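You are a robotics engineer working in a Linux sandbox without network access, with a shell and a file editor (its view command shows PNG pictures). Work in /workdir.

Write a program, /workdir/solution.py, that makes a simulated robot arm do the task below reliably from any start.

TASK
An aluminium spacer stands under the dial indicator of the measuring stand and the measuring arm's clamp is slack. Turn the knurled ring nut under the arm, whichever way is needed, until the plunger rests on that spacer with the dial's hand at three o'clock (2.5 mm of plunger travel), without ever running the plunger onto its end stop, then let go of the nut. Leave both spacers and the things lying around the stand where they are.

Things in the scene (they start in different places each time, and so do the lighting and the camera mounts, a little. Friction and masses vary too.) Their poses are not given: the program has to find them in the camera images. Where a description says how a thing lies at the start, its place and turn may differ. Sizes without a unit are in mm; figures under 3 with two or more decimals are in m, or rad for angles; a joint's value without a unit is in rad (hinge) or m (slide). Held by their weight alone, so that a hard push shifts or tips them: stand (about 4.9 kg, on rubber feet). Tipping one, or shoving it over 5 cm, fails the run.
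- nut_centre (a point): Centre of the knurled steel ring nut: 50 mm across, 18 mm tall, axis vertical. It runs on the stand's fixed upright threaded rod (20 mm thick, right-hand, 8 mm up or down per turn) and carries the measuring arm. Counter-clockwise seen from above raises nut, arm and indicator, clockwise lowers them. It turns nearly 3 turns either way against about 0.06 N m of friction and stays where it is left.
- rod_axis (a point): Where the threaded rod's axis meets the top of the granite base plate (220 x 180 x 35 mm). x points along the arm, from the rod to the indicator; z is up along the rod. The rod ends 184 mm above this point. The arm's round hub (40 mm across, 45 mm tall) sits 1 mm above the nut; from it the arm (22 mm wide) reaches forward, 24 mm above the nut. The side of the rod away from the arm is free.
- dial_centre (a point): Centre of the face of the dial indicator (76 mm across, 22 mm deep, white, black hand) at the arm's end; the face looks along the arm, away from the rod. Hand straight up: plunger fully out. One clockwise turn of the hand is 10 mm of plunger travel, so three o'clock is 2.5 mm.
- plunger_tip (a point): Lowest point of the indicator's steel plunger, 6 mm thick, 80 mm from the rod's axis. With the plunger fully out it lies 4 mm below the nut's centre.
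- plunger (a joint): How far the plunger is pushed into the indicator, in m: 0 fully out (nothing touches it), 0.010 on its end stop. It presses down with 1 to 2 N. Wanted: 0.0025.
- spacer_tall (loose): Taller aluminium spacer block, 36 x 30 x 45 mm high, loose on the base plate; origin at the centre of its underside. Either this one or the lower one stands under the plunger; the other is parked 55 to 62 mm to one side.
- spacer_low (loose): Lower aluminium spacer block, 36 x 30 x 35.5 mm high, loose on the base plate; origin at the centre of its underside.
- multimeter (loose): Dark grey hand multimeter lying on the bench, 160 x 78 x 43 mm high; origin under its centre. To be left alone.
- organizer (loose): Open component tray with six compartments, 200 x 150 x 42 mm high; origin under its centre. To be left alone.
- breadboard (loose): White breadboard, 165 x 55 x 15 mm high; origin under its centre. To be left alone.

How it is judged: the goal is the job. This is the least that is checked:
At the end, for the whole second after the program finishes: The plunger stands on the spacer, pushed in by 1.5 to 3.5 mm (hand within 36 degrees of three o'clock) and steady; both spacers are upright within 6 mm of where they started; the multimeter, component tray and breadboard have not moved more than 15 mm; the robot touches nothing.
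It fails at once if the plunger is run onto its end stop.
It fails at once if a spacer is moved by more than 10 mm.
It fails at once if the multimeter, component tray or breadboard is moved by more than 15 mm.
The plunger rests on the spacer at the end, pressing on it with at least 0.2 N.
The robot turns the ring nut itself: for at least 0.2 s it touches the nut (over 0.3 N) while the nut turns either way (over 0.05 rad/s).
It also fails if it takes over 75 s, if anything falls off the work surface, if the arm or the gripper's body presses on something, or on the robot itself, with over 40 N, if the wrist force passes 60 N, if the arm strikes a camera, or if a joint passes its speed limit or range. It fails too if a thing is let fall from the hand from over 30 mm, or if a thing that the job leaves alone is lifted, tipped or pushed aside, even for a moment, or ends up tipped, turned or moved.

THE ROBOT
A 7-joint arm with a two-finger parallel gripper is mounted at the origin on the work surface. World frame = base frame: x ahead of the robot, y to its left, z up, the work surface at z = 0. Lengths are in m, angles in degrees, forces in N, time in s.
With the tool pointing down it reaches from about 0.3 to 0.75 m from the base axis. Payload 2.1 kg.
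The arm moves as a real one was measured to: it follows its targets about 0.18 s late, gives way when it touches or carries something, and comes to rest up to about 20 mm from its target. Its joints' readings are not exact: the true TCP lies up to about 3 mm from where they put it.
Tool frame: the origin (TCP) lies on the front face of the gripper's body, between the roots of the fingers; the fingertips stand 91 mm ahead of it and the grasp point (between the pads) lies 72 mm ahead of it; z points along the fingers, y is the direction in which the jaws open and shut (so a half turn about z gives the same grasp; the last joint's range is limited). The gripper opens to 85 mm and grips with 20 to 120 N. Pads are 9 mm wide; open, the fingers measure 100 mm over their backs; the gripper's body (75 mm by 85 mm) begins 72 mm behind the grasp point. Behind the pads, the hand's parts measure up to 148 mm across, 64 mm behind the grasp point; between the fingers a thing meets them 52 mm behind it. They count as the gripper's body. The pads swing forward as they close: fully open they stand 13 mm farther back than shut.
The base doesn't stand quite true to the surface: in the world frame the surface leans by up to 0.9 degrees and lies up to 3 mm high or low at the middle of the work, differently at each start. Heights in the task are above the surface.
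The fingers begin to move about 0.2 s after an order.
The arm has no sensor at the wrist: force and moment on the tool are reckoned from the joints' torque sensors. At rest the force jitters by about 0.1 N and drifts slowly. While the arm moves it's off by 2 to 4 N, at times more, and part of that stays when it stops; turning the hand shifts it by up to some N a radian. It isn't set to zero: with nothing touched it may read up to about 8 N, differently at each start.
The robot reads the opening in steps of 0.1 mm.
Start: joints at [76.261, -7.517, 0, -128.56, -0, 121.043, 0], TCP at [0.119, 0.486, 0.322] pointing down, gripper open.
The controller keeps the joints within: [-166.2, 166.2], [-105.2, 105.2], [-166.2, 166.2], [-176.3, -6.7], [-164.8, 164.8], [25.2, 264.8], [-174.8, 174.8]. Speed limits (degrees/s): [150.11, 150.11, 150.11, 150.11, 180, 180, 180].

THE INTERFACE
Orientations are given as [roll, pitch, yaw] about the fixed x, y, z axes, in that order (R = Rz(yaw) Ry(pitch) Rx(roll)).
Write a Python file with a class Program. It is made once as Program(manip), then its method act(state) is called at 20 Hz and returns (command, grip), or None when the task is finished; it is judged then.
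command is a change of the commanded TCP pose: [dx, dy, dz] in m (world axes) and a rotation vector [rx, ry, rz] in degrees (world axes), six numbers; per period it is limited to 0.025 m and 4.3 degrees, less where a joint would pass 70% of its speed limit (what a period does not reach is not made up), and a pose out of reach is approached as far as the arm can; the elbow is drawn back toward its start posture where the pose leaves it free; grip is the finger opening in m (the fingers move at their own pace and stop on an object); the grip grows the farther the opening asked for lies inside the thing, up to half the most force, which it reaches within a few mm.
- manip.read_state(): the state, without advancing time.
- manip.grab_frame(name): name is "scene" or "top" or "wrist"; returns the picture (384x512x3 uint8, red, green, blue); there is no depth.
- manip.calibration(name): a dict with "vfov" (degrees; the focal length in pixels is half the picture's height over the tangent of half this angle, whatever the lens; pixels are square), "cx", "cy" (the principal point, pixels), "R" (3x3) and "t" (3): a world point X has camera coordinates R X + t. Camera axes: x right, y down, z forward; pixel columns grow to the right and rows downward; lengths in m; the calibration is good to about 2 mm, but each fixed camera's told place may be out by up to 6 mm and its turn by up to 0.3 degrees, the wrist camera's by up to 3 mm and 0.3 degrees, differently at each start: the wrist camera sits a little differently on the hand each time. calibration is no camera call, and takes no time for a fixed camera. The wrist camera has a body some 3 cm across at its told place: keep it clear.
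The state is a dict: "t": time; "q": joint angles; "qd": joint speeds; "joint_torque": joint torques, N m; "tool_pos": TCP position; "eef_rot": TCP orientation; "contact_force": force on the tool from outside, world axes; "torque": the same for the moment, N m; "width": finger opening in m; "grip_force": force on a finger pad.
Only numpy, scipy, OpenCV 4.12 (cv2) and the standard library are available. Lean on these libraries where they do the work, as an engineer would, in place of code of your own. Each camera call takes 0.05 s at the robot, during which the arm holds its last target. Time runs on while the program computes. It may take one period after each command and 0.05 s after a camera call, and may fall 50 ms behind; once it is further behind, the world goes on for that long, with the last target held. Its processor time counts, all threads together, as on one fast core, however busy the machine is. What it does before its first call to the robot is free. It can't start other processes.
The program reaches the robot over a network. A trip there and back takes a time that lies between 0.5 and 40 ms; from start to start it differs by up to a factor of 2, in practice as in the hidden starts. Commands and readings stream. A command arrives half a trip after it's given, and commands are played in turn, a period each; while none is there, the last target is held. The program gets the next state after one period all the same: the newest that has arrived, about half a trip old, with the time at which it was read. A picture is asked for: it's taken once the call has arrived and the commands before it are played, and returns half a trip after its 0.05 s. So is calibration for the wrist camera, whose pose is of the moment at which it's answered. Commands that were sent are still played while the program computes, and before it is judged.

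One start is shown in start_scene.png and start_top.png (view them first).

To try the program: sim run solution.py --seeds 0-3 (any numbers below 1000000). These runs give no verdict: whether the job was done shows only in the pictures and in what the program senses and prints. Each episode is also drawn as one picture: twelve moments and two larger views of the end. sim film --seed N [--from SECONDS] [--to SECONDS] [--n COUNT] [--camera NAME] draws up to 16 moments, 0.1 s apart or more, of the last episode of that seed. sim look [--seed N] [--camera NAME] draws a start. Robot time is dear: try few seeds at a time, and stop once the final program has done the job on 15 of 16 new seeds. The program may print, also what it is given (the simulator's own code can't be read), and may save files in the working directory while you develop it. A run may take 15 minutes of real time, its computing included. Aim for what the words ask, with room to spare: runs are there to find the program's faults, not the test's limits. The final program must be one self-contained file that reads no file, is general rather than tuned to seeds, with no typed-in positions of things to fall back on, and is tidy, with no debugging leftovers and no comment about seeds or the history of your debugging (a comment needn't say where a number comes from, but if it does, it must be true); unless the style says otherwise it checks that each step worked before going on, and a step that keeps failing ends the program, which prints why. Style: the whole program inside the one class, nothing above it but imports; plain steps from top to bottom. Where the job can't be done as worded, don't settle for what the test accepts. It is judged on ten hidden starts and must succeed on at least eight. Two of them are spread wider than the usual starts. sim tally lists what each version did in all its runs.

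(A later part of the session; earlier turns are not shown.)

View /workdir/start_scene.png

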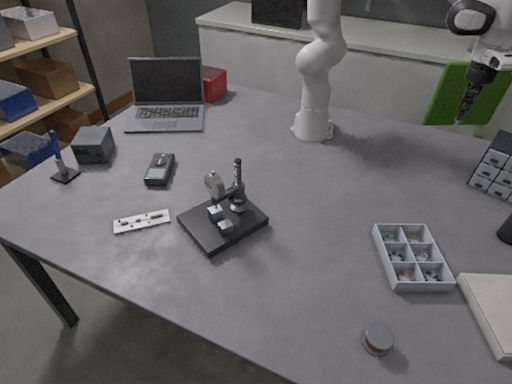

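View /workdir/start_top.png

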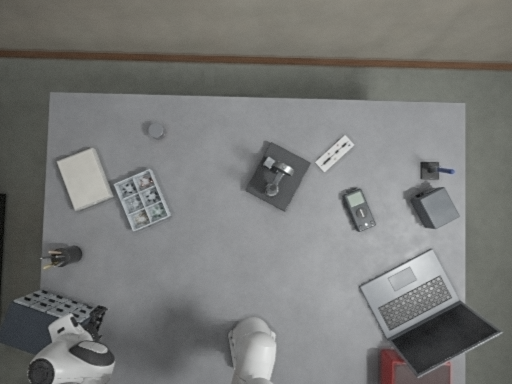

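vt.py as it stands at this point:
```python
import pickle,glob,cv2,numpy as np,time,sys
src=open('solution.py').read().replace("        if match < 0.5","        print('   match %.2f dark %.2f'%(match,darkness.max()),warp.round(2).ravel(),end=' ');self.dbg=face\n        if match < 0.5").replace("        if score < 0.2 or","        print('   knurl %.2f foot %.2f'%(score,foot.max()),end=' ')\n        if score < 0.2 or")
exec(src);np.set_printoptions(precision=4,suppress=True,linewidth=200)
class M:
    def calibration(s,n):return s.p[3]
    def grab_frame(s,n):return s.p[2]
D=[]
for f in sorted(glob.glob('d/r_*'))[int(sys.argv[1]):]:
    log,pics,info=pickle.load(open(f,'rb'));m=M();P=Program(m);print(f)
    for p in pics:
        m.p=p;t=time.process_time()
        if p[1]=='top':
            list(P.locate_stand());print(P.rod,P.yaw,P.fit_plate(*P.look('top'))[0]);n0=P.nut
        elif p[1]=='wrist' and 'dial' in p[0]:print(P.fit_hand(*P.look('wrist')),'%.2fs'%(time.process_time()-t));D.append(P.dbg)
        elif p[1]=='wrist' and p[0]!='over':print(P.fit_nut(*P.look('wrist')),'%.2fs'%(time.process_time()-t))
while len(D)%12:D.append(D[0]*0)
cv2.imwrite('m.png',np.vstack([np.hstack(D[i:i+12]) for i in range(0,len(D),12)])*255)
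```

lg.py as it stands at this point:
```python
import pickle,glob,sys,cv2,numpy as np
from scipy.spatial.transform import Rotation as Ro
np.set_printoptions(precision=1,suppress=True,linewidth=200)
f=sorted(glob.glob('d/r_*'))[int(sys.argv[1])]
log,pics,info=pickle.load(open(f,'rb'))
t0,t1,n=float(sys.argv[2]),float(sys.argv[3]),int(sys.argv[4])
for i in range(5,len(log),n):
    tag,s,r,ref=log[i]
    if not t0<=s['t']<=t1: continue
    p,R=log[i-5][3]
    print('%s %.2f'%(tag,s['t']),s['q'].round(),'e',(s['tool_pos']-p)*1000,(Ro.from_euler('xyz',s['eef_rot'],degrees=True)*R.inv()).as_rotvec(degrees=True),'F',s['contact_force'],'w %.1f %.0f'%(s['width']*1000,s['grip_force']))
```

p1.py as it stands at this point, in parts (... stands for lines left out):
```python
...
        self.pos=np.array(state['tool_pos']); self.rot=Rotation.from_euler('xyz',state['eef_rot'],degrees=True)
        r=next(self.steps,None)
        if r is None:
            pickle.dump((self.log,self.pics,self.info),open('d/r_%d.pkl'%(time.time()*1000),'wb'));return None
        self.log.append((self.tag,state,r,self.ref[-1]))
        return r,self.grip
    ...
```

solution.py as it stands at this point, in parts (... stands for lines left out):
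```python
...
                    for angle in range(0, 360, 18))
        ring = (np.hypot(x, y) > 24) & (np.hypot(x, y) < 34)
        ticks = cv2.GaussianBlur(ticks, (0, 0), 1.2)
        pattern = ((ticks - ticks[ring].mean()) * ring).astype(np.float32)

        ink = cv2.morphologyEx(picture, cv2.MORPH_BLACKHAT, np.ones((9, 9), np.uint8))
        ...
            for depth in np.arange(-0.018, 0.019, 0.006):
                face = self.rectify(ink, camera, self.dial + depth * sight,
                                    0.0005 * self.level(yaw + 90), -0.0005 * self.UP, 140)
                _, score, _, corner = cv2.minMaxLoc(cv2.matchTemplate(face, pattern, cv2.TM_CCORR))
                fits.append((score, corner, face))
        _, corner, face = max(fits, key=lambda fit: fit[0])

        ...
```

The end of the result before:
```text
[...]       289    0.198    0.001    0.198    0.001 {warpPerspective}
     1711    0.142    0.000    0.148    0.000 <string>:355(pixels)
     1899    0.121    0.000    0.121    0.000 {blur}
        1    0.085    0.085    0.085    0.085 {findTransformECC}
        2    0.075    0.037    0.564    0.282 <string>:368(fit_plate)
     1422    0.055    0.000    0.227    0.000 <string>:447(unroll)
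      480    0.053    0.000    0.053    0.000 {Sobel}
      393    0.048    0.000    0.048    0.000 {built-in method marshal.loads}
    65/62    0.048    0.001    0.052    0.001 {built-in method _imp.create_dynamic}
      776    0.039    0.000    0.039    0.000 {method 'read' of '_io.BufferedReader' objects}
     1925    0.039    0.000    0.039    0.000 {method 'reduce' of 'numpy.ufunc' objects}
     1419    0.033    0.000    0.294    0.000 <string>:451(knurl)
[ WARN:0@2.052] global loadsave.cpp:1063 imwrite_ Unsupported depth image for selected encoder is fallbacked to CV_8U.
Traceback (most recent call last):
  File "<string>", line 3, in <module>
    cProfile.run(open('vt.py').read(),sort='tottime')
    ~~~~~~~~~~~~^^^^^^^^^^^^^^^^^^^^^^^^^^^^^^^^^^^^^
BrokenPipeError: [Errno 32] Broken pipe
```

```bash
cd /workdir; python3 - <<'E'
s=open('solution.py').read()
s=s.replace("""                _, score, _, corner = cv2.minMaxLoc(cv2.matchTemplate(face, pattern, cv2.TM_CCORR))
                fits.append((score, corner, face))""","""                _, score, _, corner = cv2.minMaxLoc(cv2.matchTemplate(face[::2, ::2], pattern, cv2.TM_CCORR))
                fits.append((score, 2 * np.array(corner), face))""").replace("* ring).astype(np.float32)","* ring)[::2, ::2].astype(np.float32)")
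open('solution.py','w').write(s)
E
python3 vt.py 1 2>&1 | grep match
cat > wrap.txt <<'E'


import pickle, time
Base = Program
class Program(Base):
    def __init__(s, manip):
        s.log=[];s.pics=[];s.tag=''
        class M:
            def calibration(m,n): m.c=manip.calibration(n);return m.c
            def grab_frame(m,n):
                im=manip.grab_frame(n);s.pics.append((s.tag,n,im,m.c,s.state));return im
        super().__init__(M())
    def act(s,st):
        r=super().act(st)
        if r is None:
            pickle.dump((s.log,s.pics,(s.rod,np.radians(s.yaw))),open('d/r_%d.pkl'%(time.time()*1000),'wb'));return None
        g=s.steps;nm=[]
        while g:nm.append(g.__name__);g=g.gi_yieldfrom
        s.tag='/'.join(nm[1:3])
        s.log.append((s.tag,st,r[0],(s.targets[-1][:3],s.attitude(s.targets[-1]))))
        return r
    def locate_stand(s):
        yield from super().locate_stand();print('r %.3f beta %.0f rel %.0f'%(np.hypot(*s.rod[:2]),s.bearing,s.yaw-s.bearing))
    def fit_hand(s,*a):
        r=super().fit_hand(*a);print('%.1f hand'%s.state['t'],r if r is None else round(r,1));return r
    def rise_needed(s,t,h):
        r=super().rise_needed(t,h);print('%.1f travel %.2f h %.2f rise %.2f'%(s.state['t'],t*1e3,h*1e3,r*1e3),((s.nut-s.rod)*1e3).round(1));return r
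    def stroke(s,a):
        n=len(s.log);e=(s.pos-s.targets[-1][:3])*1e3
        r=yield from super().stroke(a)
        print('%.1f stroke %.0f did %.1f F %.0f w %.1f'%(s.state['t'],a,r,max(np.linalg.norm(l[1]['contact_force']-s.free_force) for l in s.log[n:]),s.state['width']*1e3),e.round(1),((s.nut-s.rod)*1e3).round(1));return r
E
cat solution.py wrap.txt > dbg.py; sim run dbg.py --seeds 0; python3 lg.py -1 6 60 4 | cut -d/ -f2-
```

```text
   match 0.91 dark 0.83 [ 1.02 -0.   69.39  0.02  1.   99.41] -1.2495481648702977 0.41s
   match 0.94 dark 0.94 [ 1.02  0.   66.4  -0.02  1.01 82.55] -1.527123954191154 0.41s
   match 0.94 dark 0.90 [ 1.01 -0.01 53.81 -0.02  0.99 81.57] -1.283365991502535 0.41s
seed 0: ran (55.62 s, 1.56 s of it while the program computed)
  peaks (forces smoothed over 0.04 s; joint_speed as a share of its limit): {'wrist_N': 16.24, 'joint_speed': 0.61}
  printed:
    r 0.601 beta -9 rel -28
    4.9 hand -1.2
    5.4 hand -1.2
    9.4 travel -0.03 h 41.50 rise -4.50 [-1.6  3.2 43.8]
    14.7 stroke -68 did -67.5 F 12 w 47.5 [ 4.1 -0.4 -3.5] [ 0.1  1.3 42.3]
    23.1 stroke -67 did -66.4 F 16 w 47.2 [ 2.3 -0.2 -0.8] [ 0.1  0.5 40.8]
    31.5 stroke -69 did -67.5 F 18 w 47.4 [ 1.5 -0.2 -1.7] [ 0.1  0.5 39.3]
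    38.7 hand 69.5
    39.1 hand 69.8
    43.2 travel 1.94 h 37.00 rise -0.56 [-1.6  3.3 39.4]
    47.3 stroke -25 did -24.7 F 8 w 47.5 [ 3.8 -0.5 -3.8] [-1.8  1.1 38.8]
    53.6 hand 87.2
    54.0 hand 87.3
    Done: the dial shows 2.42 mm.
seed 0 drawn, picture: /workdir/pics/film_6_0.png
1 run
move 6.13 [  -2.   37.  -15.  -64.   -1.  100. -130.] e [ 1.5 -1.3  0.4] [ 0.2 -0.   0.9] F [-2.3  0.3 -4.1] w 85.0 0
move 6.33 [  -2.   35.  -14.  -68.   -1.  102. -124.] e [ 5.  -4.2 -1.3] [ 0.  -0.2  0.3] F [-1.   0.7 -4.3] w 85.0 0
move 6.53 [  -1.   29.  -14.  -76.   -1.  105. -112.] e [ 9.2 -6.3  0.4] [-0.8  0.1  0.5] F [-0.6 -0.3 -4.5] w 85.0 0
move 6.73 [  1.  21. -14. -85.  -1. 108. -97.] e [ 7.9 -2.7  4.9] [-1.6  0.5  0.9] F [ 1.   0.8 -4.1] w 85.0 0
move 6.93 [  3.  13. -14. -94.  -1. 111. -82.] e [ 2.8 -0.4  5.9] [-1.6  0.6  0.7] F [ 2.4  1.3 -2.4] w 85.0 0
move 7.13 [   3.    6.  -13. -105.   -0.  116.  -68.] e [-0.  -1.3  3.5] [-1.2  0.3  0.3] F [ 3.6  1.5 -0.9] w 85.0 0
move 7.33 [   3.   -1.  -12. -116.   -0.  124.  -53.] e [ 0.3  0.6 -0.5] [-0.   0.1 -0. ] F [ 4.5 -1.  -1.9] w 85.0 0
move 7.53 [   2.   -7.  -11. -127.   -1.  133.  -39.] e [ 0.3  3.7 -4.3] [ 1.  -0.  -0.1] F [ 6.9 -0.2 -0.9] w 85.0 0
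move 7.73 [  -1.  -13.   -8. -137.   -2.  141.  -25.] e [-1.4  3.2 -3.9] [ 0.7 -0.3  0. ] F [ 6. -1. -1.] w 85.0 0
move 7.93 [  -4.  -16.   -6. -147.   -3.  153.  -14.] e [-5.1  2.4 -0.1] [ 0.2 -0.7  0.1] F [ 5.9 -2.4  0.4] w 85.0 0
move 8.13 [  -7.  -15.   -3. -155.   -3.  167.   -5.] e [-11.1   2.    4.9] [-0.5 -1.   0. ] F [ 4.9 -3.9  1.3] w 85.0 0
move 8.33 [ -17.   -9.    6. -160.   -6.  184.    3.] e [-13.7  -0.    8.4] [-1.4 -0.2  0. ] F [ 4.2 -5.4  2.9] w 85.0 0
move 8.53 [ -28.   -1.   20. -162.    3.  200.   -1.] e [-9.7  1.6 15.4] [-0.1  1.6 -0.6] F [ 4.5 -4.   1.8] w 85.0 0
move 8.73 [ -29.   10.   21. -162.    6.  217.   -5.] e [-7.3  5.1 13.3] [ 1.1  1.8 -0.5] F [ 4.7 -4.1  2.7] w 85.0 0
hold 8.93 [ -28.   18.   20. -160.    6.  227.   -7.] e [-7.8  1.6 -2.6] [ 1.6  2.1 -0.9] F [ 2.8 -4.6  2.4] w 85.0 0
hold 9.13 [ -26.   22.   18. -158.    6.  230.   -7.] e [ -1.4  -1.6 -10.5] [ 1.2  1.4 -1.1] F [ 2.1 -5.   1.9] w 85.0 0
hold 9.33 [ -25.   22.   16. -158.    5.  230.   -7.] e [ 4.4 -1.5 -7.2] [ 0.5  0.5 -0.6] F [ 3.3 -4.5  2.4] w 85.0 0
swing_to 9.62 [ -23.   22.   15. -157.    4.  231.   -7.] e [ 5.8 -0.9 -5.3] [-0.3  0.   0.1] F [ 3.2 -5.1  1.1] w 85.0 0
swing_to 9.82 [ -22.   22.   14. -157.    4.  231.   -7.] e [ 6.  -1.5 -4.6] [-0.6 -0.1  0.3] F [ 3.4 -5.4  1.4] w 85.0 0
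swing_to 10.02 [ -22.   21.   13. -157.    3.  231.   -7.] e [ 7.4 -1.3 -1.8] [-1.1 -0.4  1. ] F [ 2.4 -5.7  1.6] w 85.0 0
swing_to 10.22 [ -22.   21.   11. -158.   -3.  231.   -6.] e [7.5 2.4 1.1] [-1.  -0.9  1.2] F [ 3.8 -4.9  1.6] w 85.0 0
swing_to 10.42 [ -25.   21.   10. -158.  -10.  231.   -5.] e [0.4 1.  5.4] [-0.7 -1.1  0.2] F [ 4.2 -3.5  2.7] w 85.0 0
swing_to 10.62 [ -26.   22.    9. -157.  -12.  230.   -5.] e [-11.1  -1.1   9.3] [-0.6 -0.3 -0.5] F [ 3.5 -2.9  3.8] w 85.0 0
swing_to 10.82 [ -26.   24.    9. -155.  -12.  230.   -5.] e [-13.5  -2.3   8.8] [-0.2  0.2 -0.5] F [ 2.5 -4.3  4.2] w 85.0 0
swing_to 11.02 [ -25.   28.    9. -151.  -12.  229.   -5.] e [-7.7 -1.2  3.9] [ 0.3  0.3 -0.2] F [ 3.5 -4.3  2. ] w 85.0 0
swing_to 11.22 [ -24.   31.    9. -148.  -12.  229.   -5.] e [-0.6  0.6 -2.1] [0.7 0.1 0.2] F [ 2.2 -4.4  1.3] w 85.0 0
take_hold 11.42 [ -24.   32.    9. -147.  -12.  229.   -5.] e [ 3.7  1.2 -4.7] [ 0.8 -0.   0.3] F [ 1.8 -4.3  1.6] w 85.0 0
take_hold 11.62 [ -24.   32.    9. -147.  -12.  229.   -5.] e [ 4.5  1.1 -4.3] [ 0.8 -0.1  0.3] F [ 2.  -3.9  1.5] w 66.5 0
stroke 11.82 [ -24.   32.    9. -147.  -12.  230.   -5.] e [ 4.  -2.9 -3.6] [ 0.6 -0.3 -0.2] F [ 0.6 -4.8  4.7] w 47.5 62
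stroke 12.02 [ -24.   32.    9. -147.  -12.  230.   -5.] e [ 4.1 -0.4 -3.5] [ 0.6 -0.3 -0.2] F [ 0.8 -4.8  4.6] w 47.5 62
stroke 12.22 [ -24.   32.    9. -147.  -12.  230.   -5.] e [ 4.1 -0.6 -3.5] [ 0.6 -0.3 -0.1] F [ 0.2 -3.4  5.1] w 47.5 62
stroke 12.42 [ -23.   32.    9. -147.   -8.  230.   -5.] e [ 4.2 -1.1 -3.7] [ 0.8 -0.3  0.1] F [-7.3 -1.8  9.9] w 47.5 63
stroke 12.62 [ -18.   32.    9. -147.    3.  231.   -5.] e [ 4.2 -0.9 -3.6] [ 0.8 -0.4 -0.4] F [ 0.7 -4.2  7.3] w 47.5 62
stroke 12.82 [ -10.   32.    8. -146.   17.  231.   -5.] e [ 4.4 -1.2 -3.2] [ 0.7 -0.3 -0.5] F [ 6.1 -5.7  1.2] w 47.5 62
stroke 13.02 [  -2.   32.    6. -144.   31.  230.   -5.] e [ 4.4 -1.8 -3.2] [ 0.7 -0.4 -0.6] F [ 6.9 -8.1  1.3] w 47.5 62
stroke 13.22 [   6.   33.    3. -140.   45.  228.   -7.] e [ 4.3 -2.4 -3.1] [ 0.6 -0.5 -0.5] F [ 7.2 -8.2  1. ] w 47.5 62
stroke 13.42 [  14.   35.   -1. -134.   61.  225.  -11.] e [ 4.1 -3.  -2.9] [ 0.5 -0.5 -0.4] F [ 6.6 -8.2  0.3] w 47.5 62
stroke 13.62 [  20.   38.   -4. -126.   77.  224.  -18.] e [ 4.  -3.5 -2.7] [ 0.4 -0.5 -0.3] F [  8.1 -10.6  -0.3] w 47.5 63
stroke 13.82 [  21.   42.   -4. -116.   92.  225.  -28.] e [ 3.8 -4.6 -2. ] [ 0.7 -0.4  0.3] F [  5.4 -10.1  -0.1] w 47.5 63
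stroke 14.02 [  20.   46.   -3. -107.  102.  230.  -34.] e [ 2.9 -5.  -2.3] [ 0.2 -0.7  0.9] F [ 2.8 -9.5  1.3] w 47.5 63
stroke 14.22 [  18.   49.   -1. -100.  107.  235.  -38.] e [ 2.6 -4.9 -2.8] [-0.6 -1.   0.9] F [ 0.1 -8.7  3.8] w 47.5 63
stroke 14.42 [ 16.  51.   1. -97. 108. 238. -39.] e [ 3.  -4.7 -3. ] [-0.9 -1.1  0.4] F [-1.2 -8.7  4.9] w 47.5 63
stroke 14.62 [ 15.  51.   2. -96. 108. 239. -39.] e [ 3.3 -4.6 -3.1] [-0.9 -1.1 -0.1] F [-0.6 -9.7  4.8] w 47.5 63
let_go 14.82 [ 15.  51.   2. -96. 108. 239. -39.] e [ 3.6 -4.6 -2.8] [-0.6 -1.  -0.3] F [ -0.8 -10.    4.2] w 47.5 63
let_go 15.02 [ 14.  51.   3. -95. 108. 239. -39.] e [ 2.5 -5.6 -4.1] [-0.4 -0.9 -0.6] F [ 1.  -8.1  2.8] w 58.4 0
swing_to 15.22 [ 14.  52.   4. -94. 108. 239. -39.] e [ 4.3  1.1 -7. ] [ 0.4 -1.  -0.3] F [ 0.6 -9.4  3.2] w 76.0 0
swing_to 15.42 [ 14.  52.   5. -94. 108. 240. -39.] e [ 4.2  4.2 -7.1] [ 0.4 -0.8 -0. ] F [ 0.9 -9.6  2.2] w 76.0 0
swing_to 15.62 [ 13.  52.   5. -94. 108. 240. -40.] e [ 3.3  1.9 -7.2] [ 0.  -0.4 -0.2] F [ 2.6 -9.1  1.7] w 76.0 0
swing_to 15.82 [ 13.  51.   6. -95. 107. 241. -40.] e [ 6.8 -0.8 -6.8] [-0.2 -0.3 -0.4] F [ 1.8 -8.   0.2] w 76.0 0
swing_to 16.02 [ 13.  48.   6. -98. 105. 240. -40.] e [11.1 -3.1 -0.6] [-1.1  0.1 -0.6] F [ 1.7 -7.   1.3] w 76.0 0
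swing_to 16.22 [  14.   44.    6. -107.   98.  236.  -37.] e [15.1 -1.2  4. ] [-1.2  0.3 -0.1] F [ 1.9 -7.4  1.8] w 76.0 0
swing_to 16.42 [  16.   39.    3. -119.   87.  230.  -29.] e [13.1  1.   4.9] [-1.2 -0.5  0.3] F [ 2.4 -6.9  1.2] w 76.0 0
swing_to 16.62 [  17.   34.    0. -131.   71.  227.  -17.] e [5.6 0.9 2.1] [-1.1 -0.7  0.7] F [ 3.6 -5.9  2.1] w 76.0 0
swing_to 16.82 [  16.   31.   -3. -141.   54.  227.   -7.] e [-3.   0.4 -1. ] [-0.8 -0.3  0.8] F [ 4.2 -6.   1.7] w 76.0 0
swing_to 17.02 [  13.   28.   -5. -148.   37.  227.   -1.] e [-8.1 -0.2 -3.7] [0.1 0.9 0.8] F [ 4.2 -6.   3. ] w 76.0 0
swing_to 17.22 [   7.   26.   -6. -152.   20.  227.    2.] e [-8.  -1.8 -2.4] [0.5 1.7 0.5] F [ 3.8 -4.4  1.8] w 76.0 0
swing_to 17.42 [   1.   25.   -7. -153.    5.  229.    4.] e [-6.3 -1.6  0.2] [0.3 1.5 0.3] F [ 3.6 -5.2  0.9] w 76.0 0
swing_to 17.62 [  -6.   25.   -7. -153.   -8.  230.    4.] e [-8.4 -1.1  2.2] [ 0.1  1.3 -0.3] F [ 3.2 -4.4 -0.2] w 76.0 0
swing_to 17.82 [  -9.   26.   -7. -153.  -14.  230.    4.] e [-13.9  -2.1   7.3] [-0.   1.1 -1.1] F [ 2.  -2.9  1.8] w 76.0 0
swing_to 18.02 [ -11.   27.   -5. -150.  -15.  230.    4.] e [-10.1   1.3   9. ] [ 0.4  0.6 -1. ] F [ 3.8 -4.4  3.4] w 76.0 0
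take_hold 18.22 [ -12.   30.   -4. -148.  -15.  230.    4.] e [-2.3  5.1  3. ] [ 0.9  0.4 -0.6] F [ 2.6 -4.7  2.1] w 76.0 0
take_hold 18.42 [ -13.   31.   -2. -147.  -15.  230.    4.] e [ 2.4  3.5 -2.1] [ 1.   0.2 -0.4] F [ 3.1 -5.   2.8] w 76.0 0
take_hold 18.62 [ -14.   31.   -2. -147.  -15.  230.    3.] e [ 3.1  0.4 -3.2] [ 0.7  0.  -0.3] F [ 3.3 -3.9  2.7] w 76.0 0
take_hold 18.82 [ -15.   31.   -1. -147.  -15.  230.    2.] e [ 3.1 -0.9 -2.6] [ 0.4 -0.1  0. ] F [ 3.3 -3.3  2. ] w 76.0 0
take_hold 19.02 [ -16.   31.    0. -147.  -15.  230.    1.] e [ 3.3 -0.6 -2.2] [ 0.2 -0.3  0.3] F [ 3.8 -4.5  1.8] w 76.0 0
take_hold 19.22 [ -17.   31.    1. -147.  -15.  230.    0.] e [ 3.6  0.  -1.7] [ 0.2 -0.4  0.6] F [ 4.1 -4.   1.8] w 76.0 0
take_hold 19.42 [ -18.   31.    2. -147.  -15.  230.   -0.] e [ 3.7  0.3 -1.3] [ 0.2 -0.4  0.7] F [ 3.7 -4.4  1.2] w 76.0 0
take_hold 19.62 [ -18.   31.    2. -147.  -15.  230.   -1.] e [ 4.  -0.2 -1. ] [ 0.1 -0.5  0.6] F [ 4.4 -3.5  1.7] w 76.0 0
take_hold 19.82 [ -18.   31.    3. -147.  -14.  230.   -1.] e [ 3.6 -0.3 -1.3] [ 0.1 -0.5  0.4] F [ 4.2 -3.7  2.3] w 76.0 0
take_hold 20.02 [ -19.   31.    3. -147.  -14.  230.   -1.] e [ 3.   0.  -1.6] [ 0.1 -0.4  0.3] F [ 4.5 -3.4  2.4] w 57.6 0
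stroke 20.22 [ -19.   31.    4. -147.  -13.  230.   -2.] e [ 2.3 -1.1 -0.7] [ 0.  -0.6  0.1] F [ 7.7 -3.6 -1.7] w 47.2 64
stroke 20.42 [ -19.   31.    4. -147.  -13.  230.   -2.] e [ 2.4 -0.3 -0.7] [ 0.1 -0.6  0.1] F [ 7.5 -3.2 -1.7] w 47.2 64
stroke 20.62 [ -20.   31.    4. -147.  -12.  230.   -2.] e [ 2.4 -0.4 -0.9] [ 0.1 -0.5  0.1] F [ 4.2 -1.9  3. ] w 47.2 64
stroke 20.82 [ -18.   31.    5. -147.   -6.  231.   -3.] e [ 2.4 -0.7 -1. ] [ 0.1 -0.6  0. ] F [ 2.3 -1.4  4.8] w 47.2 64
stroke 21.02 [ -13.   31.    6. -147.    6.  231.   -4.] e [ 2.5 -0.6 -0.9] [-0.  -0.5 -0.2] F [ 9.3 -4.5  0.6] w 47.2 64
stroke 21.22 [  -6.   32.    5. -146.   21.  231.   -4.] e [ 2.7 -1.  -0.5] [-0.1 -0.4 -0.3] F [14.  -7.1 -3.1] w 47.2 63
stroke 21.42 [   2.   32.    3. -143.   35.  229.   -5.] e [ 2.7 -1.7 -0.4] [-0.1 -0.3 -0.2] F [15.1 -7.5 -3.7] w 47.2 63
stroke 21.62 [  10.   34.    0. -138.   49.  227.   -8.] e [ 2.5 -2.5 -0.2] [-0.1 -0.2 -0. ] F [15.4 -9.1 -5.8] w 47.2 64
stroke 21.82 [  17.   36.   -3. -132.   65.  224.  -13.] e [ 2.3 -3.2  0.1] [-0.  -0.1  0.2] F [17.  -9.2 -5.4] w 47.2 64
stroke 22.02 [  21.   39.   -5. -124.   81.  224.  -21.] e [ 2.  -4.   0.3] [ 0.1 -0.   0.6] F [ 13.3 -10.8  -3. ] w 47.2 64
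stroke 22.22 [  21.   42.   -5. -115.   94.  226.  -30.] e [ 1.3 -5.3  1.1] [0.5 0.  1.5] F [ 11.2 -10.9  -5. ] w 47.2 64
stroke 22.42 [  20.   46.   -3. -106.  103.  230.  -36.] e [ 0.3 -5.7  0.7] [-0.1 -0.3  2.2] F [ 8.8 -9.5 -2.2] w 47.2 64
stroke 22.62 [  18.   49.   -1. -100.  107.  235.  -39.] e [-0.  -5.5  0.3] [-0.7 -0.5  2.1] F [ 6.1 -9.3 -0.3] w 47.2 65
stroke 22.82 [ 17.  50.   0. -98. 108. 237. -39.] e [ 0.2 -5.3  0.1] [-0.9 -0.6  1.6] F [ 6.  -8.9  0.1] w 47.2 65
stroke 23.02 [ 16.  50.   1. -97. 108. 237. -39.] e [ 0.5 -5.3  0.2] [-0.8 -0.6  1.2] F [ 6.4 -9.8  0.5] w 47.2 65
let_go 23.22 [ 15.  50.   2. -97. 108. 238. -39.] e [ 0.7 -5.4  0.4] [-0.5 -0.5  1. ] F [  6.9 -10.    0.3] w 47.2 65
swing_to 23.42 [ 15.  50.   2. -97. 108. 238. -40.] e [-1.3 -5.9  0.8] [-0.7 -0.3  0.5] F [ 2.8 -7.6  2. ] w 65.7 0
swing_to 23.62 [ 15.  50.   3. -97. 108. 239. -40.] e [-3.2 -0.2  1.3] [-0.8 -0.   0.5] F [ 2.  -9.4  1.5] w 76.0 0
swing_to 23.82 [ 14.  50.   4. -97. 108. 240. -40.] e [-4.   2.4  0.5] [-0.6  0.1  0.5] F [ 1.8 -9.6  2.1] w 76.0 0
swing_to 24.02 [ 14.  50.   5. -97. 108. 240. -40.] e [-2.6  0.5 -1. ] [-0.4  0.   0.1] F [ 1.8 -9.5  1. ] w 76.0 0
swing_to 24.22 [ 14.  50.   5. -97. 108. 240. -40.] e [ 1.6 -1.4 -5.8] [-0.2  0.  -0.6] F [ 2.4 -9.2  1.5] w 76.0 0
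swing_to 24.42 [  14.   48.    5. -100.  104.  239.  -40.] e [10.4 -2.5 -3.8] [-1.   0.4 -1.2] F [ 1.4 -8.7  2.3] w 76.0 0
swing_to 24.62 [  15.   44.    4. -109.   97.  234.  -36.] e [17.3 -0.6  0.6] [-1.2  0.2 -0.6] F [ 2.1 -6.2  1.7] w 76.0 0
swing_to 24.82 [  17.   38.    2. -121.   84.  229.  -26.] e [15.5  1.2  3.7] [-1.2 -0.7  0.1] F [ 2.9 -6.3  1.4] w 76.0 0
swing_to 25.02 [  17.   34.   -1. -133.   67.  227.  -15.] e [6.4 1.  2.5] [-1.1 -0.8  0.6] F [ 4.8 -7.3  2.1] w 76.0 0
swing_to 25.22 [  16.   30.   -4. -143.   49.  227.   -5.] e [-4.1  0.9 -1.1] [-0.5 -0.   0.8] F [ 3.4 -5.6  2.4] w 76.0 0
swing_to 25.42 [  11.   28.   -6. -149.   32.  227.    0.] e [-9.5 -0.7 -4.1] [0.4 1.5 0.7] F [ 5.6 -5.   2.9] w 76.0 0
swing_to 25.62 [   6.   26.   -7. -152.   16.  228.    3.] e [-8.9 -2.1 -1.7] [0.5 1.8 0.4] F [ 4.4 -4.6  2.2] w 76.0 0
swing_to 25.82 [  -1.   26.   -7. -153.    1.  229.    4.] e [-6.7 -1.   0.5] [0.3 1.4 0.2] F [ 3.4 -4.1  2.4] w 76.0 0
swing_to 26.02 [  -7.   26.   -8. -153.  -11.  230.    4.] e [-10.6  -0.8   2.5] [ 0.   1.3 -0.5] F [ 4.1 -3.2  3.4] w 76.0 0
swing_to 26.22 [ -11.   26.   -7. -152.  -17.  230.    4.] e [-13.4  -1.9   8.6] [ 0.   0.8 -1.2] F [ 2.2 -4.8  1.6] w 76.0 0
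swing_to 26.42 [ -12.   28.   -5. -150.  -17.  230.    4.] e [-7.9  1.9  8.8] [ 0.5  0.3 -1. ] F [ 1.8 -5.4  2.9] w 76.0 0
take_hold 26.62 [ -13.   30.   -3. -147.  -17.  230.    4.] e [-0.6  5.2  1.9] [ 1.1  0.2 -0.6] F [ 2.5 -4.9  1.9] w 76.0 0
take_hold 26.82 [ -15.   32.   -2. -146.  -17.  230.    3.] e [ 3.   3.  -2.9] [ 1.   0.2 -0.3] F [ 3.4 -4.6  2.7] w 76.0 0
take_hold 27.02 [ -16.   32.   -1. -146.  -17.  230.    2.] e [ 3.2 -0.  -3.3] [ 0.6  0.1 -0.1] F [ 3.5 -3.7  2.1] w 76.0 0
take_hold 27.22 [ -17.   32.    0. -146.  -17.  230.    1.] e [ 3.2 -0.9 -2.8] [ 0.3 -0.1  0.2] F [ 3.8 -3.1  1.5] w 76.0 0
take_hold 27.42 [ -18.   32.    1. -146.  -17.  230.    0.] e [ 3.6 -0.5 -2.2] [ 0.2 -0.2  0.5] F [ 4.4 -3.6  1.4] w 76.0 0
take_hold 27.62 [ -19.   32.    2. -146.  -17.  230.   -0.] e [ 3.9  0.1 -1.6] [ 0.2 -0.4  0.7] F [ 3.7 -3.5  1.5] w 76.0 0
take_hold 27.82 [ -19.   32.    2. -146.  -17.  230.   -1.] e [ 4.2 -0.1 -1.1] [ 0.2 -0.5  0.7] F [ 3.2 -3.8  1.3] w 76.0 0
take_hold 28.02 [ -20.   32.    3. -146.  -16.  230.   -1.] e [ 4.2 -0.4 -1. ] [ 0.1 -0.5  0.4] F [ 3.1 -3.3  1.6] w 76.0 0
take_hold 28.22 [ -20.   32.    4. -146.  -16.  230.   -2.] e [ 2.8 -0.1 -2. ] [ 0.1 -0.3  0.2] F [ 3.4 -3.5  2. ] w 76.0 0
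take_hold 28.42 [ -21.   32.    4. -147.  -15.  230.   -2.] e [ 2.1  0.1 -2.3] [ 0.1 -0.3  0.2] F [ 4.1 -3.6  2.3] w 57.6 0
stroke 28.62 [ -21.   32.    5. -147.  -15.  230.   -2.] e [ 1.5 -0.2 -1.7] [ 0.1 -0.4  0.1] F [ 7.4 -4.5 -1.7] w 47.4 64
stroke 28.82 [ -21.   32.    5. -147.  -15.  230.   -3.] e [ 1.5 -0.2 -1.7] [ 0.1 -0.4  0.1] F [ 7.5 -4.2 -1.9] w 47.4 64
stroke 29.02 [ -21.   32.    5. -147.  -14.  230.   -3.] e [ 1.5 -0.2 -1.9] [ 0.1 -0.3 -0.1] F [ 3.2 -2.9  4. ] w 47.4 65
stroke 29.22 [ -20.   32.    7. -147.   -8.  231.   -4.] e [ 1.6 -0.4 -1.9] [ 0.2 -0.4 -0.1] F [ 2.9 -2.5  3.6] w 47.4 65
stroke 29.42 [ -15.   32.    7. -147.    5.  231.   -4.] e [ 1.7 -0.3 -1.8] [ 0.  -0.3 -0.3] F [ 9.2 -5.4  0.8] w 47.4 64
stroke 29.62 [  -8.   32.    6. -146.   19.  231.   -5.] e [ 2.  -0.6 -1.3] [ 0.  -0.2 -0.5] F [14.  -7.3 -6.1] w 47.4 64
stroke 29.82 [  -0.   33.    4. -143.   33.  230.   -5.] e [ 2.  -1.3 -1.2] [ 0.1 -0.1 -0.3] F [14.6 -7.1 -5.4] w 47.4 64
stroke 30.02 [   8.   34.    2. -139.   47.  227.   -7.] e [ 1.9 -1.9 -1.1] [ 0.1 -0.  -0.2] F [15.9 -9.  -5.4] w 47.4 64
stroke 30.22 [  15.   36.   -2. -133.   62.  225.  -12.] e [ 1.8 -2.6 -0.8] [0.1 0.1 0.1] F [ 16.4 -10.   -5.9] w 47.4 64
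stroke 30.42 [  20.   39.   -4. -125.   78.  224.  -20.] e [ 1.5 -3.3 -0.6] [0.2 0.1 0.4] F [ 15.4 -11.4  -3.4] w 47.4 64
stroke 30.62 [  21.   42.   -4. -116.   92.  225.  -29.] e [ 1.  -4.6  0.2] [0.7 0.2 1.3] F [ 12.8 -11.3  -4.6] w 47.4 64
stroke 30.82 [  20.   46.   -3. -107.  102.  230.  -35.] e [-0.1 -5.1 -0. ] [ 0.2 -0.2  2.1] F [  9.7 -10.5  -1.6] w 47.4 64
stroke 31.02 [  18.   49.   -1. -101.  106.  234.  -38.] e [-0.5 -4.9 -0.5] [-0.4 -0.4  2.2] F [  6.9 -10.   -0.1] w 47.4 65
stroke 31.22 [ 16.  50.   0. -98. 107. 237. -39.] e [-0.2 -4.7 -0.7] [-0.6 -0.5  1.7] F [ 5.9 -9.6  0.5] w 47.4 65
stroke 31.42 [ 16.  50.   1. -98. 107. 237. -39.] e [ 0.1 -4.6 -0.7] [-0.5 -0.5  1.3] F [  7.  -10.1   0.2] w 47.4 65
let_go 31.62 [ 15.  50.   2. -97. 107. 237. -39.] e [ 0.3 -4.7 -0.5] [-0.3 -0.5  1.1] F [  7.3 -10.5   0.5] w 47.4 65
let_go 31.82 [ 15.  50.   2. -97. 107. 238. -39.] e [-0.7 -5.9 -0.3] [-0.4 -0.3  0.6] F [ 1.8 -7.9  2.6] w 58.2 0
swing_to 32.02 [ 14.  50.   3. -97. 107. 239. -39.] e [-3.5 -1.5  1.3] [-0.8 -0.   0.4] F [ 3.  -8.   2.6] w 76.0 0
swing_to 32.22 [ 14.  50.   4. -97. 107. 240. -39.] e [-4.4  2.2  0.8] [-0.6  0.1  0.5] F [ 2.1 -8.7  2.6] w 85.0 0
swing_to 32.42 [ 14.  50.   5. -97. 107. 240. -39.] e [-3.7  1.2 -0.2] [-0.4  0.1  0.2] F [ 2.2 -8.3  2.3] w 85.0 0
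swing_to 32.62 [ 14.  50.   5. -96. 107. 241. -39.] e [-0.5 -1.5 -2.7] [-0.6 -0.1 -0.1] F [  1.3 -10.3   1.8] w 85.0 0
swing_to 32.82 [ 14.  50.   7. -96. 108. 243. -40.] e [ 2.2 -2.3 -5.6] [-0.8 -0.1 -0.1] F [ 0.5 -9.   2.5] w 85.0 0
swing_to 33.02 [ 14.  49.   8. -96. 108. 244. -40.] e [ 5.1 -1.8 -4.2] [-0.4 -0.2 -0.2] F [ 0.8 -8.1  2.2] w 85.0 0
swing_to 33.22 [ 14.  47.   9. -98. 109. 244. -41.] e [ 8.7 -0.6  0.7] [-0.1 -0.2 -1. ] F [ 3.1 -8.1  1.9] w 85.0 0
swing_to 33.42 [  15.   42.    8. -105.  105.  240.  -40.] e [10.5  3.2  3. ] [-0.2  0.9 -1. ] F [ 3.2 -7.6  2. ] w 85.0 0
swing_to 33.62 [  16.   37.    7. -117.   96.  235.  -34.] e [12.4  3.5  3.6] [-0.7  0.4 -0.4] F [ 3.5 -6.   1.1] w 85.0 0
swing_to 33.82 [  18.   32.    3. -129.   83.  230.  -24.] e [8.4 0.8 2.1] [-1.2 -0.3  0.2] F [ 4.1 -5.7  3.2] w 85.0 0
swing_to 34.02 [  19.   28.   -0. -141.   65.  228.  -13.] e [ 1.5 -2.   0.3] [-1.2 -0.5  0.6] F [ 3.7 -5.9  2.9] w 85.0 0
swing_to 34.22 [  16.   24.   -3. -151.   47.  228.   -5.] e [-5.3 -1.1 -1.5] [-0.6  0.1  0.9] F [ 3.5 -5.9  1.7] w 85.0 0
swing_to 34.42 [  11.   21.   -5. -157.   29.  228.    0.] e [-8.3 -1.5 -3.1] [0.3 1.3 0.8] F [ 5.2 -5.7  2.7] w 85.0 0
swing_to 34.62 [   5.   20.   -7. -159.   13.  228.    3.] e [-8.1 -2.7 -1.3] [0.5 1.7 0.3] F [ 4.1 -3.7  2.4] w 85.0 0
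swing_to 34.82 [   0.   19.   -8. -160.    2.  229.    3.] e [-7.4 -3.1  0.8] [ 0.2  1.4 -0.5] F [ 4.1 -4.4  2.5] w 85.0 0
move 35.02 [  -1.   19.   -8. -160.   -1.  230.    3.] e [-6.4 -0.9  2.7] [ 0.   0.9 -0.6] F [ 4.  -4.3  0.8] w 85.0 0
move 35.22 [  -1.   19.   -8. -160.   -1.  230.    3.] e [-5.6  2.2  4. ] [ 0.   0.5 -0.2] F [ 3.4 -5.1  0.8] w 85.0 0
move 35.42 [  -2.   19.   -7. -160.   -1.  230.    3.] e [-5.4  3.4  3.3] [ 0.2  0.3 -0.1] F [ 3.5 -5.8  1.3] w 85.0 0
move 35.62 [  -3.   18.   -7. -160.   -2.  227.    3.] e [-4.   1.9 -7.6] [ 0.3  0.  -0.1] F [ 3.3 -4.9  1.6] w 85.0 0
move 35.82 [  -3.   11.   -7. -159.   -3.  213.    3.] e [  4.4   0.1 -17.4] [ 0.5  0.3 -0.2] F [ 2.1 -5.3 -0.5] w 85.0 0
move 36.02 [  -2.   -0.   -9. -156.   -7.  192.    4.] e [11.1  0.5 -6.1] [0. 0. 1.] F [ 5.7 -4.5  1.2] w 85.0 0
move 36.22 [   2.  -11.  -13. -153.   -9.  171.    2.] e [ 4.9 -0.3  9.6] [ 0.4 -0.6 -0.5] F [ 6.6 -4.1 -0.9] w 85.0 0
move 36.42 [   4.  -17.  -14. -149.   -9.  155.   -5.] e [-5.3  0.2 11.8] [ 0.3 -0.9 -0.9] F [ 4.5 -3.  -1.4] w 85.0 0
move 36.62 [   6.  -18.  -16. -142.   -8.  144.  -17.] e [-12.5  -0.4   8.5] [ 0.2 -1.1 -0.8] F [ 3.6 -1.7 -1.6] w 85.0 0
move 36.82 [   7.  -14.  -17. -133.   -5.  135.  -32.] e [-17.    0.2   8.4] [ 0.7 -1.2 -0.6] F [ 4.5 -1.4 -0. ] w 85.0 0
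move 37.02 [   8.   -6.  -17. -122.   -1.  128.  -47.] e [-11.9  -0.2   3.7] [ 0.6 -0.6 -0.6] F [ 3.4  0.3 -3. ] w 85.0 0
move 37.22 [   7.    3.  -17. -109.    1.  120.  -62.] e [-2.   1.5 -2.8] [-0.2  0.1 -0.4] F [ 2.1 -0.1 -1.4] w 85.0 0
move 37.42 [  5.  12. -16. -98.   1. 114. -77.] e [ 4.7  1.7 -4.9] [-0.9  0.4 -0.2] F [ 2.2  1.7 -2.3] w 85.0 0
move 37.62 [  2.  19. -14. -89.   1. 110. -91.] e [ 6.8  3.1 -4.5] [ 0.   0.3 -0.1] F [ 0.2  1.4 -3.2] w 85.0 0
move 37.82 [  -1.   25.  -12.  -81.   -1.  106. -106.] e [ 4.3  2.  -3.2] [ 0.4  0.4 -0.1] F [-1.3  3.8 -3.3] w 85.0 0
move 38.02 [  -4.   32.  -10.  -72.   -3.  103. -118.] e [ 1.4  1.  -1.5] [ 0.3  0.3 -0.5] F [-3.2  2.4 -2.3] w 85.0 0
move 38.22 [  -5.   37.   -9.  -65.   -4.  100. -125.] e [ 2.5 -0.1 -2.3] [ 0.   0.2 -0.7] F [-2.2  0.  -2.6] w 85.0 0
hold 38.42 [  -6.   39.   -9.  -62.   -5.   99. -128.] e [ 5.7 -1.3 -2.8] [-0.2  0.2  0. ] F [-2.8  1.2 -2.8] w 85.0 0
hold 38.62 [  -6.   39.   -8.  -61.   -5.   99. -128.] e [ 6.8 -1.1 -0.5] [-0.3  0.   0.5] F [-3.4  1.  -3.9] w 85.0 0
move 39.15 [  -6.   39.   -8.  -61.   -5.   99. -128.] e [ 6.7 -1.7 -0.4] [-0.2  0.   0.5] F [-2.9  1.9 -4.1] w 85.0 0
move 39.65 [  -6.   39.   -8.  -61.   -5.   99. -128.] e [ 6.7 -1.8  0.9] [-0.2 -0.1  0.5] F [-2.9  1.9 -4. ] w 85.0 0
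move 39.85 [  -6.   38.   -8.  -62.   -5.   99. -128.] e [ 4.7 -1.9  1. ] [-0.1  0.2  0.8] F [-1.9  2.1 -3.5] w 85.0 0
move 40.05 [  -6.   36.   -8.  -65.   -5.  100. -124.] e [ 2.8 -4.9  0.9] [-0.2  0.8  0.9] F [-1.3  1.  -5. ] w 85.0 0
move 40.25 [  -6.   30.   -8.  -73.   -5.  103. -114.] e [ 6.6 -7.3  1.7] [-0.9  0.8  1.1] F [-1.4 -1.  -3.9] w 85.0 0
move 40.45 [  -4.   23.   -8.  -82.   -3.  107. -100.] e [ 8.  -1.6  4.2] [-0.9  0.7  1.4] F [ 0.3  1.4 -3.1] w 85.0 0
move 40.65 [ -3.  15.  -8. -92.  -1. 110. -85.] e [3.8 2.4 5.4] [-0.8  0.4  1.1] F [ 1.3  2.1 -1.2] w 85.0 0
move 40.85 [  -2.    7.   -8. -102.   -1.  115.  -71.] e [-0.2  0.5  3.7] [-0.8  0.1  0.5] F [ 2.7  2.  -1.6] w 85.0 0
move 41.05 [  -2.    1.   -8. -113.   -1.  122.  -57.] e [-0.9 -2.3  0.6] [-0.5 -0.  -0. ] F [ 4.4 -0.1 -1.8] w 85.0 0
move 41.25 [  -2.   -6.   -7. -124.   -1.  131.  -43.] e [-0.4  0.9 -3.3] [ 0.4 -0.  -0.2] F [ 5.4 -1.3 -1.1] w 85.0 0
move 41.45 [  -4.  -12.   -5. -135.   -1.  139.  -29.] e [-0.8  3.7 -4.4] [ 0.8 -0.2 -0.1] F [ 6.9 -1.5 -0.6] w 85.0 0
move 41.65 [  -6.  -15.   -3. -144.   -1.  149.  -18.] e [-3.6  3.5 -1.1] [ 0.5 -0.5  0. ] F [ 5.  -2.2 -0.1] w 85.0 0
move 41.85 [  -9.  -15.   -1. -153.   -1.  163.   -8.] e [-9.3  2.3  3.1] [-0.1 -0.8 -0.1] F [ 4.8 -4.1  0.4] w 85.0 0
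move 42.05 [ -14.  -11.    4. -159.   -2.  180.   -1.] e [-13.2   0.3   7.5] [-1.1 -0.9 -0.2] F [ 4.4 -4.5  0.4] w 85.0 0
move 42.25 [ -25.   -3.   16. -162.    3.  198.   -1.] e [-11.    0.9   9.7] [-0.4 -0.  -0.7] F [ 4.3 -5.4  2.3] w 85.0 0
move 42.45 [ -26.    9.   18. -162.    5.  216.   -4.] e [-8.1  4.6  8.3] [ 1.1  0.5 -0.8] F [ 3.8 -4.6  3. ] w 85.0 0
move 42.65 [ -25.   19.   17. -160.    5.  227.   -5.] e [-8.2  2.1 -3. ] [ 1.7  1.4 -1.1] F [ 4.1 -4.3  2. ] w 85.0 0
hold 42.85 [ -24.   23.   15. -158.    5.  231.   -6.] e [ -1.9  -1.8 -11.1] [ 1.4  1.3 -1.3] F [ 3.6 -3.6  3.1] w 85.0 0
hold 43.05 [ -22.   23.   14. -157.    5.  231.   -6.] e [ 4.7 -1.9 -8.1] [ 0.7  0.5 -0.8] F [ 3.1 -4.6  2. ] w 85.0 0
swing_to 43.25 [ -21.   23.   13. -157.    4.  232.   -6.] e [ 6.4 -1.  -6.1] [ 0.1  0.  -0.2] F [ 3.3 -4.4  1.8] w 85.0 0
swing_to 43.54 [ -20.   23.   12. -157.    4.  232.   -6.] e [ 7.3 -1.4 -3.5] [-0.4 -0.3  0.2] F [ 2.8 -3.8  1.1] w 85.0 0
swing_to 43.74 [ -20.   22.   11. -157.    3.  232.   -6.] e [ 7.9 -2.1 -1.2] [-0.8 -0.4  0.4] F [ 2.3 -3.5  1.7] w 85.0 0
swing_to 43.94 [ -19.   22.   10. -157.    3.  232.   -6.] e [ 5.4 -1.8  0.3] [-1.1 -0.3  0.5] F [ 3.8 -4.4  1.5] w 85.0 0
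swing_to 44.14 [ -18.   22.    9. -157.    3.  232.   -6.] e [-1.  -0.7  4.8] [-1.2 -0.2  0.6] F [ 4.  -4.9  1.7] w 85.0 0
swing_to 44.34 [ -17.   23.    9. -157.    3.  232.   -5.] e [-11.1   1.4  10.2] [-0.8 -0.   0.4] F [ 1.9 -4.6  2.5] w 85.0 0
swing_to 44.54 [ -16.   25.    8. -154.    3.  232.   -5.] e [-12.3   2.2   9.6] [-0.4  0.   0.2] F [ 3.  -3.6  3.2] w 85.0 0
swing_to 44.74 [ -15.   29.    7. -151.    3.  232.   -5.] e [-6.5  1.2  3.6] [-0.1 -0.   0. ] F [ 2.  -4.5  2. ] w 85.0 0
take_hold 44.94 [ -15.   32.    6. -148.    3.  232.   -4.] e [ 0.  -0.2 -2.8] [-0.  -0.1 -0.1] F [ 4.1 -4.6  1.8] w 85.0 0
take_hold 45.14 [ -14.   32.    6. -147.    3.  232.   -4.] e [ 3.5 -0.7 -4.7] [ 0.  -0.3 -0.1] F [ 3.3 -5.4  1.7] w 85.0 0
take_hold 45.34 [ -14.   32.    5. -147.    2.  232.   -4.] e [ 4.1 -0.6 -4.5] [ 0.  -0.4 -0.1] F [ 3.2 -5.3  1.5] w 59.0 0
stroke 45.54 [ -14.   32.    5. -147.    2.  232.   -3.] e [ 3.4 -3.1 -3.8] [-0.1 -0.5 -0.2] F [ 0.7 -5.3  4.2] w 47.5 62
stroke 45.74 [ -13.   32.    4. -147.    2.  232.   -3.] e [ 3.8 -0.7 -3.9] [-0.  -0.5 -0.1] F [-0.8 -4.   6. ] w 47.5 63
stroke 45.94 [ -13.   32.    4. -147.    2.  232.   -3.] e [ 3.7 -0.9 -3.9] [-0.  -0.5  0.2] F [-0.6 -4.6  6.9] w 47.5 63
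stroke 46.14 [ -10.   32.    4. -147.    6.  232.   -2.] e [ 3.7 -1.5 -3.7] [-0.  -0.5  0.5] F [ 3.3 -4.7  3.4] w 47.5 62
stroke 46.34 [  -4.   32.    3. -146.   18.  231.   -2.] e [ 3.9 -1.5 -3.4] [-0.  -0.3  0.2] F [ 4.7 -5.7  1.1] w 47.5 62
stroke 46.54 [   3.   33.    1. -143.   32.  229.   -2.] e [ 3.8 -2.  -3.4] [ 0.2 -0.3  0.1] F [ 5.2 -8.1  1.2] w 47.5 62
stroke 46.74 [  10.   34.   -2. -140.   42.  227.   -3.] e [ 3.4 -2.6 -3.6] [ 0.2 -0.6  0.3] F [ 4.4 -8.2  2.2] w 47.5 61
stroke 46.94 [  14.   35.   -5. -139.   46.  226.   -3.] e [ 3.2 -2.7 -3.7] [-0.1 -0.6  0.6] F [ 3.2 -6.9  3.4] w 47.5 62
stroke 47.14 [  17.   35.   -7. -139.   47.  225.   -2.] e [ 3.5 -2.6 -3.6] [-0.3 -0.3  0.7] F [-1.2 -5.   4.6] w 47.5 63
let_go 47.34 [  19.   35.   -9. -139.   47.  224.   -1.] e [ 3.7 -2.4 -3.6] [-0.3 -0.3  0.4] F [-2.6 -4.7  5.3] w 47.5 63
let_go 47.54 [  21.   35.  -11. -139.   47.  224.   -0.] e [ 3.6 -3.1 -4. ] [-0.3 -0.3  0.2] F [ 3.9 -5.5  2.3] w 51.0 0
swing_to 47.74 [  22.   35.  -13. -139.   47.  223.    1.] e [ 4.8 -1.8 -3.8] [-0.2 -0.3  0.1] F [ 2.6 -6.2  2.7] w 75.9 0
swing_to 47.94 [  24.   36.  -14. -139.   47.  222.    2.] e [ 6.   0.2 -2.5] [-0.1 -0.4  0. ] F [ 3.6 -6.5  2. ] w 84.7 0
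swing_to 48.14 [  26.   36.  -16. -139.   47.  222.    2.] e [ 8.   0.6 -1.3] [-0.2 -0.6  0. ] F [ 3.  -7.   1.5] w 85.0 0
swing_to 48.34 [  28.   35.  -17. -140.   47.  222.    3.] e [ 8.8 -0.8 -5.2] [-0.6 -0.6  0.2] F [ 4.  -7.2  1.8] w 85.0 0
swing_to 48.54 [  31.   34.  -19. -142.   47.  222.    4.] e [ 7.8 -0.9 -8.5] [-0.9 -0.4  0.5] F [ 4.  -7.5  1.3] w 85.0 0
swing_to 48.74 [  34.   31.  -20. -145.   49.  222.    4.] e [ 4.6  0.7 -4.5] [-0.4 -0.8  0.1] F [ 4.8 -5.2  2.3] w 85.0 0
swing_to 48.94 [  36.   27.  -21. -149.   49.  221.    4.] e [ 1.2  2.9 -0.5] [ 0.4 -0.8 -0.4] F [ 4.4 -5.3  1.5] w 85.0 0
swing_to 49.14 [  34.   24.  -22. -153.   39.  222.    5.] e [1.8 4.9 0.7] [0.2 0.8 0.4] F [ 3.  -4.5  2.4] w 85.0 0
swing_to 49.34 [  26.   22.  -23. -157.   21.  225.    8.] e [ 0.6 -1.9  0.9] [-0.1  1.3  0.3] F [ 4.8 -4.   2.7] w 85.0 0
swing_to 49.54 [  17.   21.  -23. -159.    5.  229.   10.] e [-4.7 -8.3 -0.1] [-0.2  1.3 -0.5] F [ 4.1 -4.2  1.6] w 85.0 0
swing_to 49.74 [  12.   21.  -23. -160.   -4.  231.   10.] e [-7.2 -8.2  0.3] [-0.2  1.  -1.1] F [ 4.5 -4.6  1.9] w 85.0 0
move 49.94 [  11.   21.  -21. -160.   -5.  231.   10.] e [-6.3 -0.5  0.4] [ 0.3  0.6 -0.8] F [ 4.2 -6.9  2.7] w 85.0 0
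move 50.14 [  10.   21.  -19. -160.   -5.  232.   10.] e [-5.5  6.6 -0.4] [ 0.9  0.4 -0.2] F [ 4.8 -5.6  2.4] w 85.0 0
move 50.34 [   8.   21.  -18. -160.   -5.  231.   10.] e [-5.   6.  -1.6] [ 1.3 -0.1 -0.5] F [ 4.5 -4.8  2.1] w 85.0 0
move 50.54 [   7.   18.  -17. -159.   -5.  225.    9.] e [-1.2  1.9 -9.4] [ 1.   0.  -0.8] F [ 3.2 -3.7 -0.4] w 85.0 0
move 50.74 [   6.    8.  -17. -158.   -5.  207.    6.] e [  7.4  -0.9 -11.1] [ 0.3  0.3 -0.4] F [ 5.1 -4.4 -1. ] w 85.0 0
move 50.94 [  -1.   -4.   -8. -156.    1.  186.   -3.] e [ 8.8 -2.   0.7] [ 0.3 -0.4  0.2] F [ 5.5 -5.  -0.7] w 85.0 0
move 51.14 [  -6.  -13.   -4. -153.    1.  168.   -8.] e [1.2 1.1 9.4] [ 0.9 -1.   0.4] F [ 4.2 -5.  -0.9] w 85.0 0
move 51.34 [  -6.  -17.   -4. -147.    0.  153.  -15.] e [-6.5  3.6  9.4] [ 1.  -1.1  0.2] F [ 5.5 -2.8 -1. ] w 85.0 0
move 51.54 [  -5.  -17.   -4. -140.   -0.  142.  -25.] e [-13.    3.4   8.8] [ 0.7 -1.3 -0.1] F [ 4.4 -2.5 -1.3] w 85.0 0
move 51.74 [  -4.  -12.   -5. -131.   -0.  134.  -38.] e [-15.8   1.9   9. ] [ 0.5 -1.3 -0.3] F [ 3.6 -1.6 -2.4] w 85.0 0
move 51.94 [  -4.   -4.   -5. -119.   -0.  126.  -52.] e [-9.4 -1.1  2.2] [-0.1 -0.7 -0.3] F [ 2.  -0.4 -2.6] w 85.0 0
move 52.14 [  -4.    5.   -5. -107.   -0.  119.  -65.] e [-0.2 -0.2 -4.8] [-0.5 -0.1 -0.1] F [ 1.7  0.6 -2.3] w 85.0 0
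move 52.34 [ -5.  13.  -5. -96.  -1. 113. -79.] e [ 5.5  2.1 -6. ] [-0.1  0.   0. ] F [ 0.2  3.  -2.7] w 85.0 0
move 52.54 [ -6.  20.  -5. -87.  -3. 109. -93.] e [ 5.6  0.8 -4. ] [-0.1  0.2  0.1] F [-0.5  2.5 -2.6] w 85.0 0
move 52.74 [  -8.   26.   -4.  -79.   -6.  106. -107.] e [ 2.8 -0.2 -1.9] [-0.2  0.3 -0. ] F [-1.2  2.1 -3. ] w 85.0 0
move 52.94 [  -9.   33.   -3.  -70.   -8.  102. -118.] e [ 1.  -0.  -0.9] [-0.2  0.2 -0.5] F [-2.7  2.4 -3.3] w 85.0 0
move 53.14 [  -9.   37.   -3.  -64.   -8.   99. -125.] e [ 3.4 -0.6 -2.5] [-0.1  0.1 -0.5] F [-3.7  2.2 -1.9] w 85.0 0
hold 53.34 [ -10.   39.   -3.  -61.   -8.   99. -126.] e [ 6.4 -1.  -2.4] [-0.   0.   0.2] F [-3.2  1.7 -3.1] w 85.0 0
hold 53.54 [ -10.   39.   -3.  -61.   -8.   98. -127.] e [ 7.  -1.1 -0.3] [-0.1 -0.1  0.5] F [-3.6  1.6 -3. ] w 85.0 0
```

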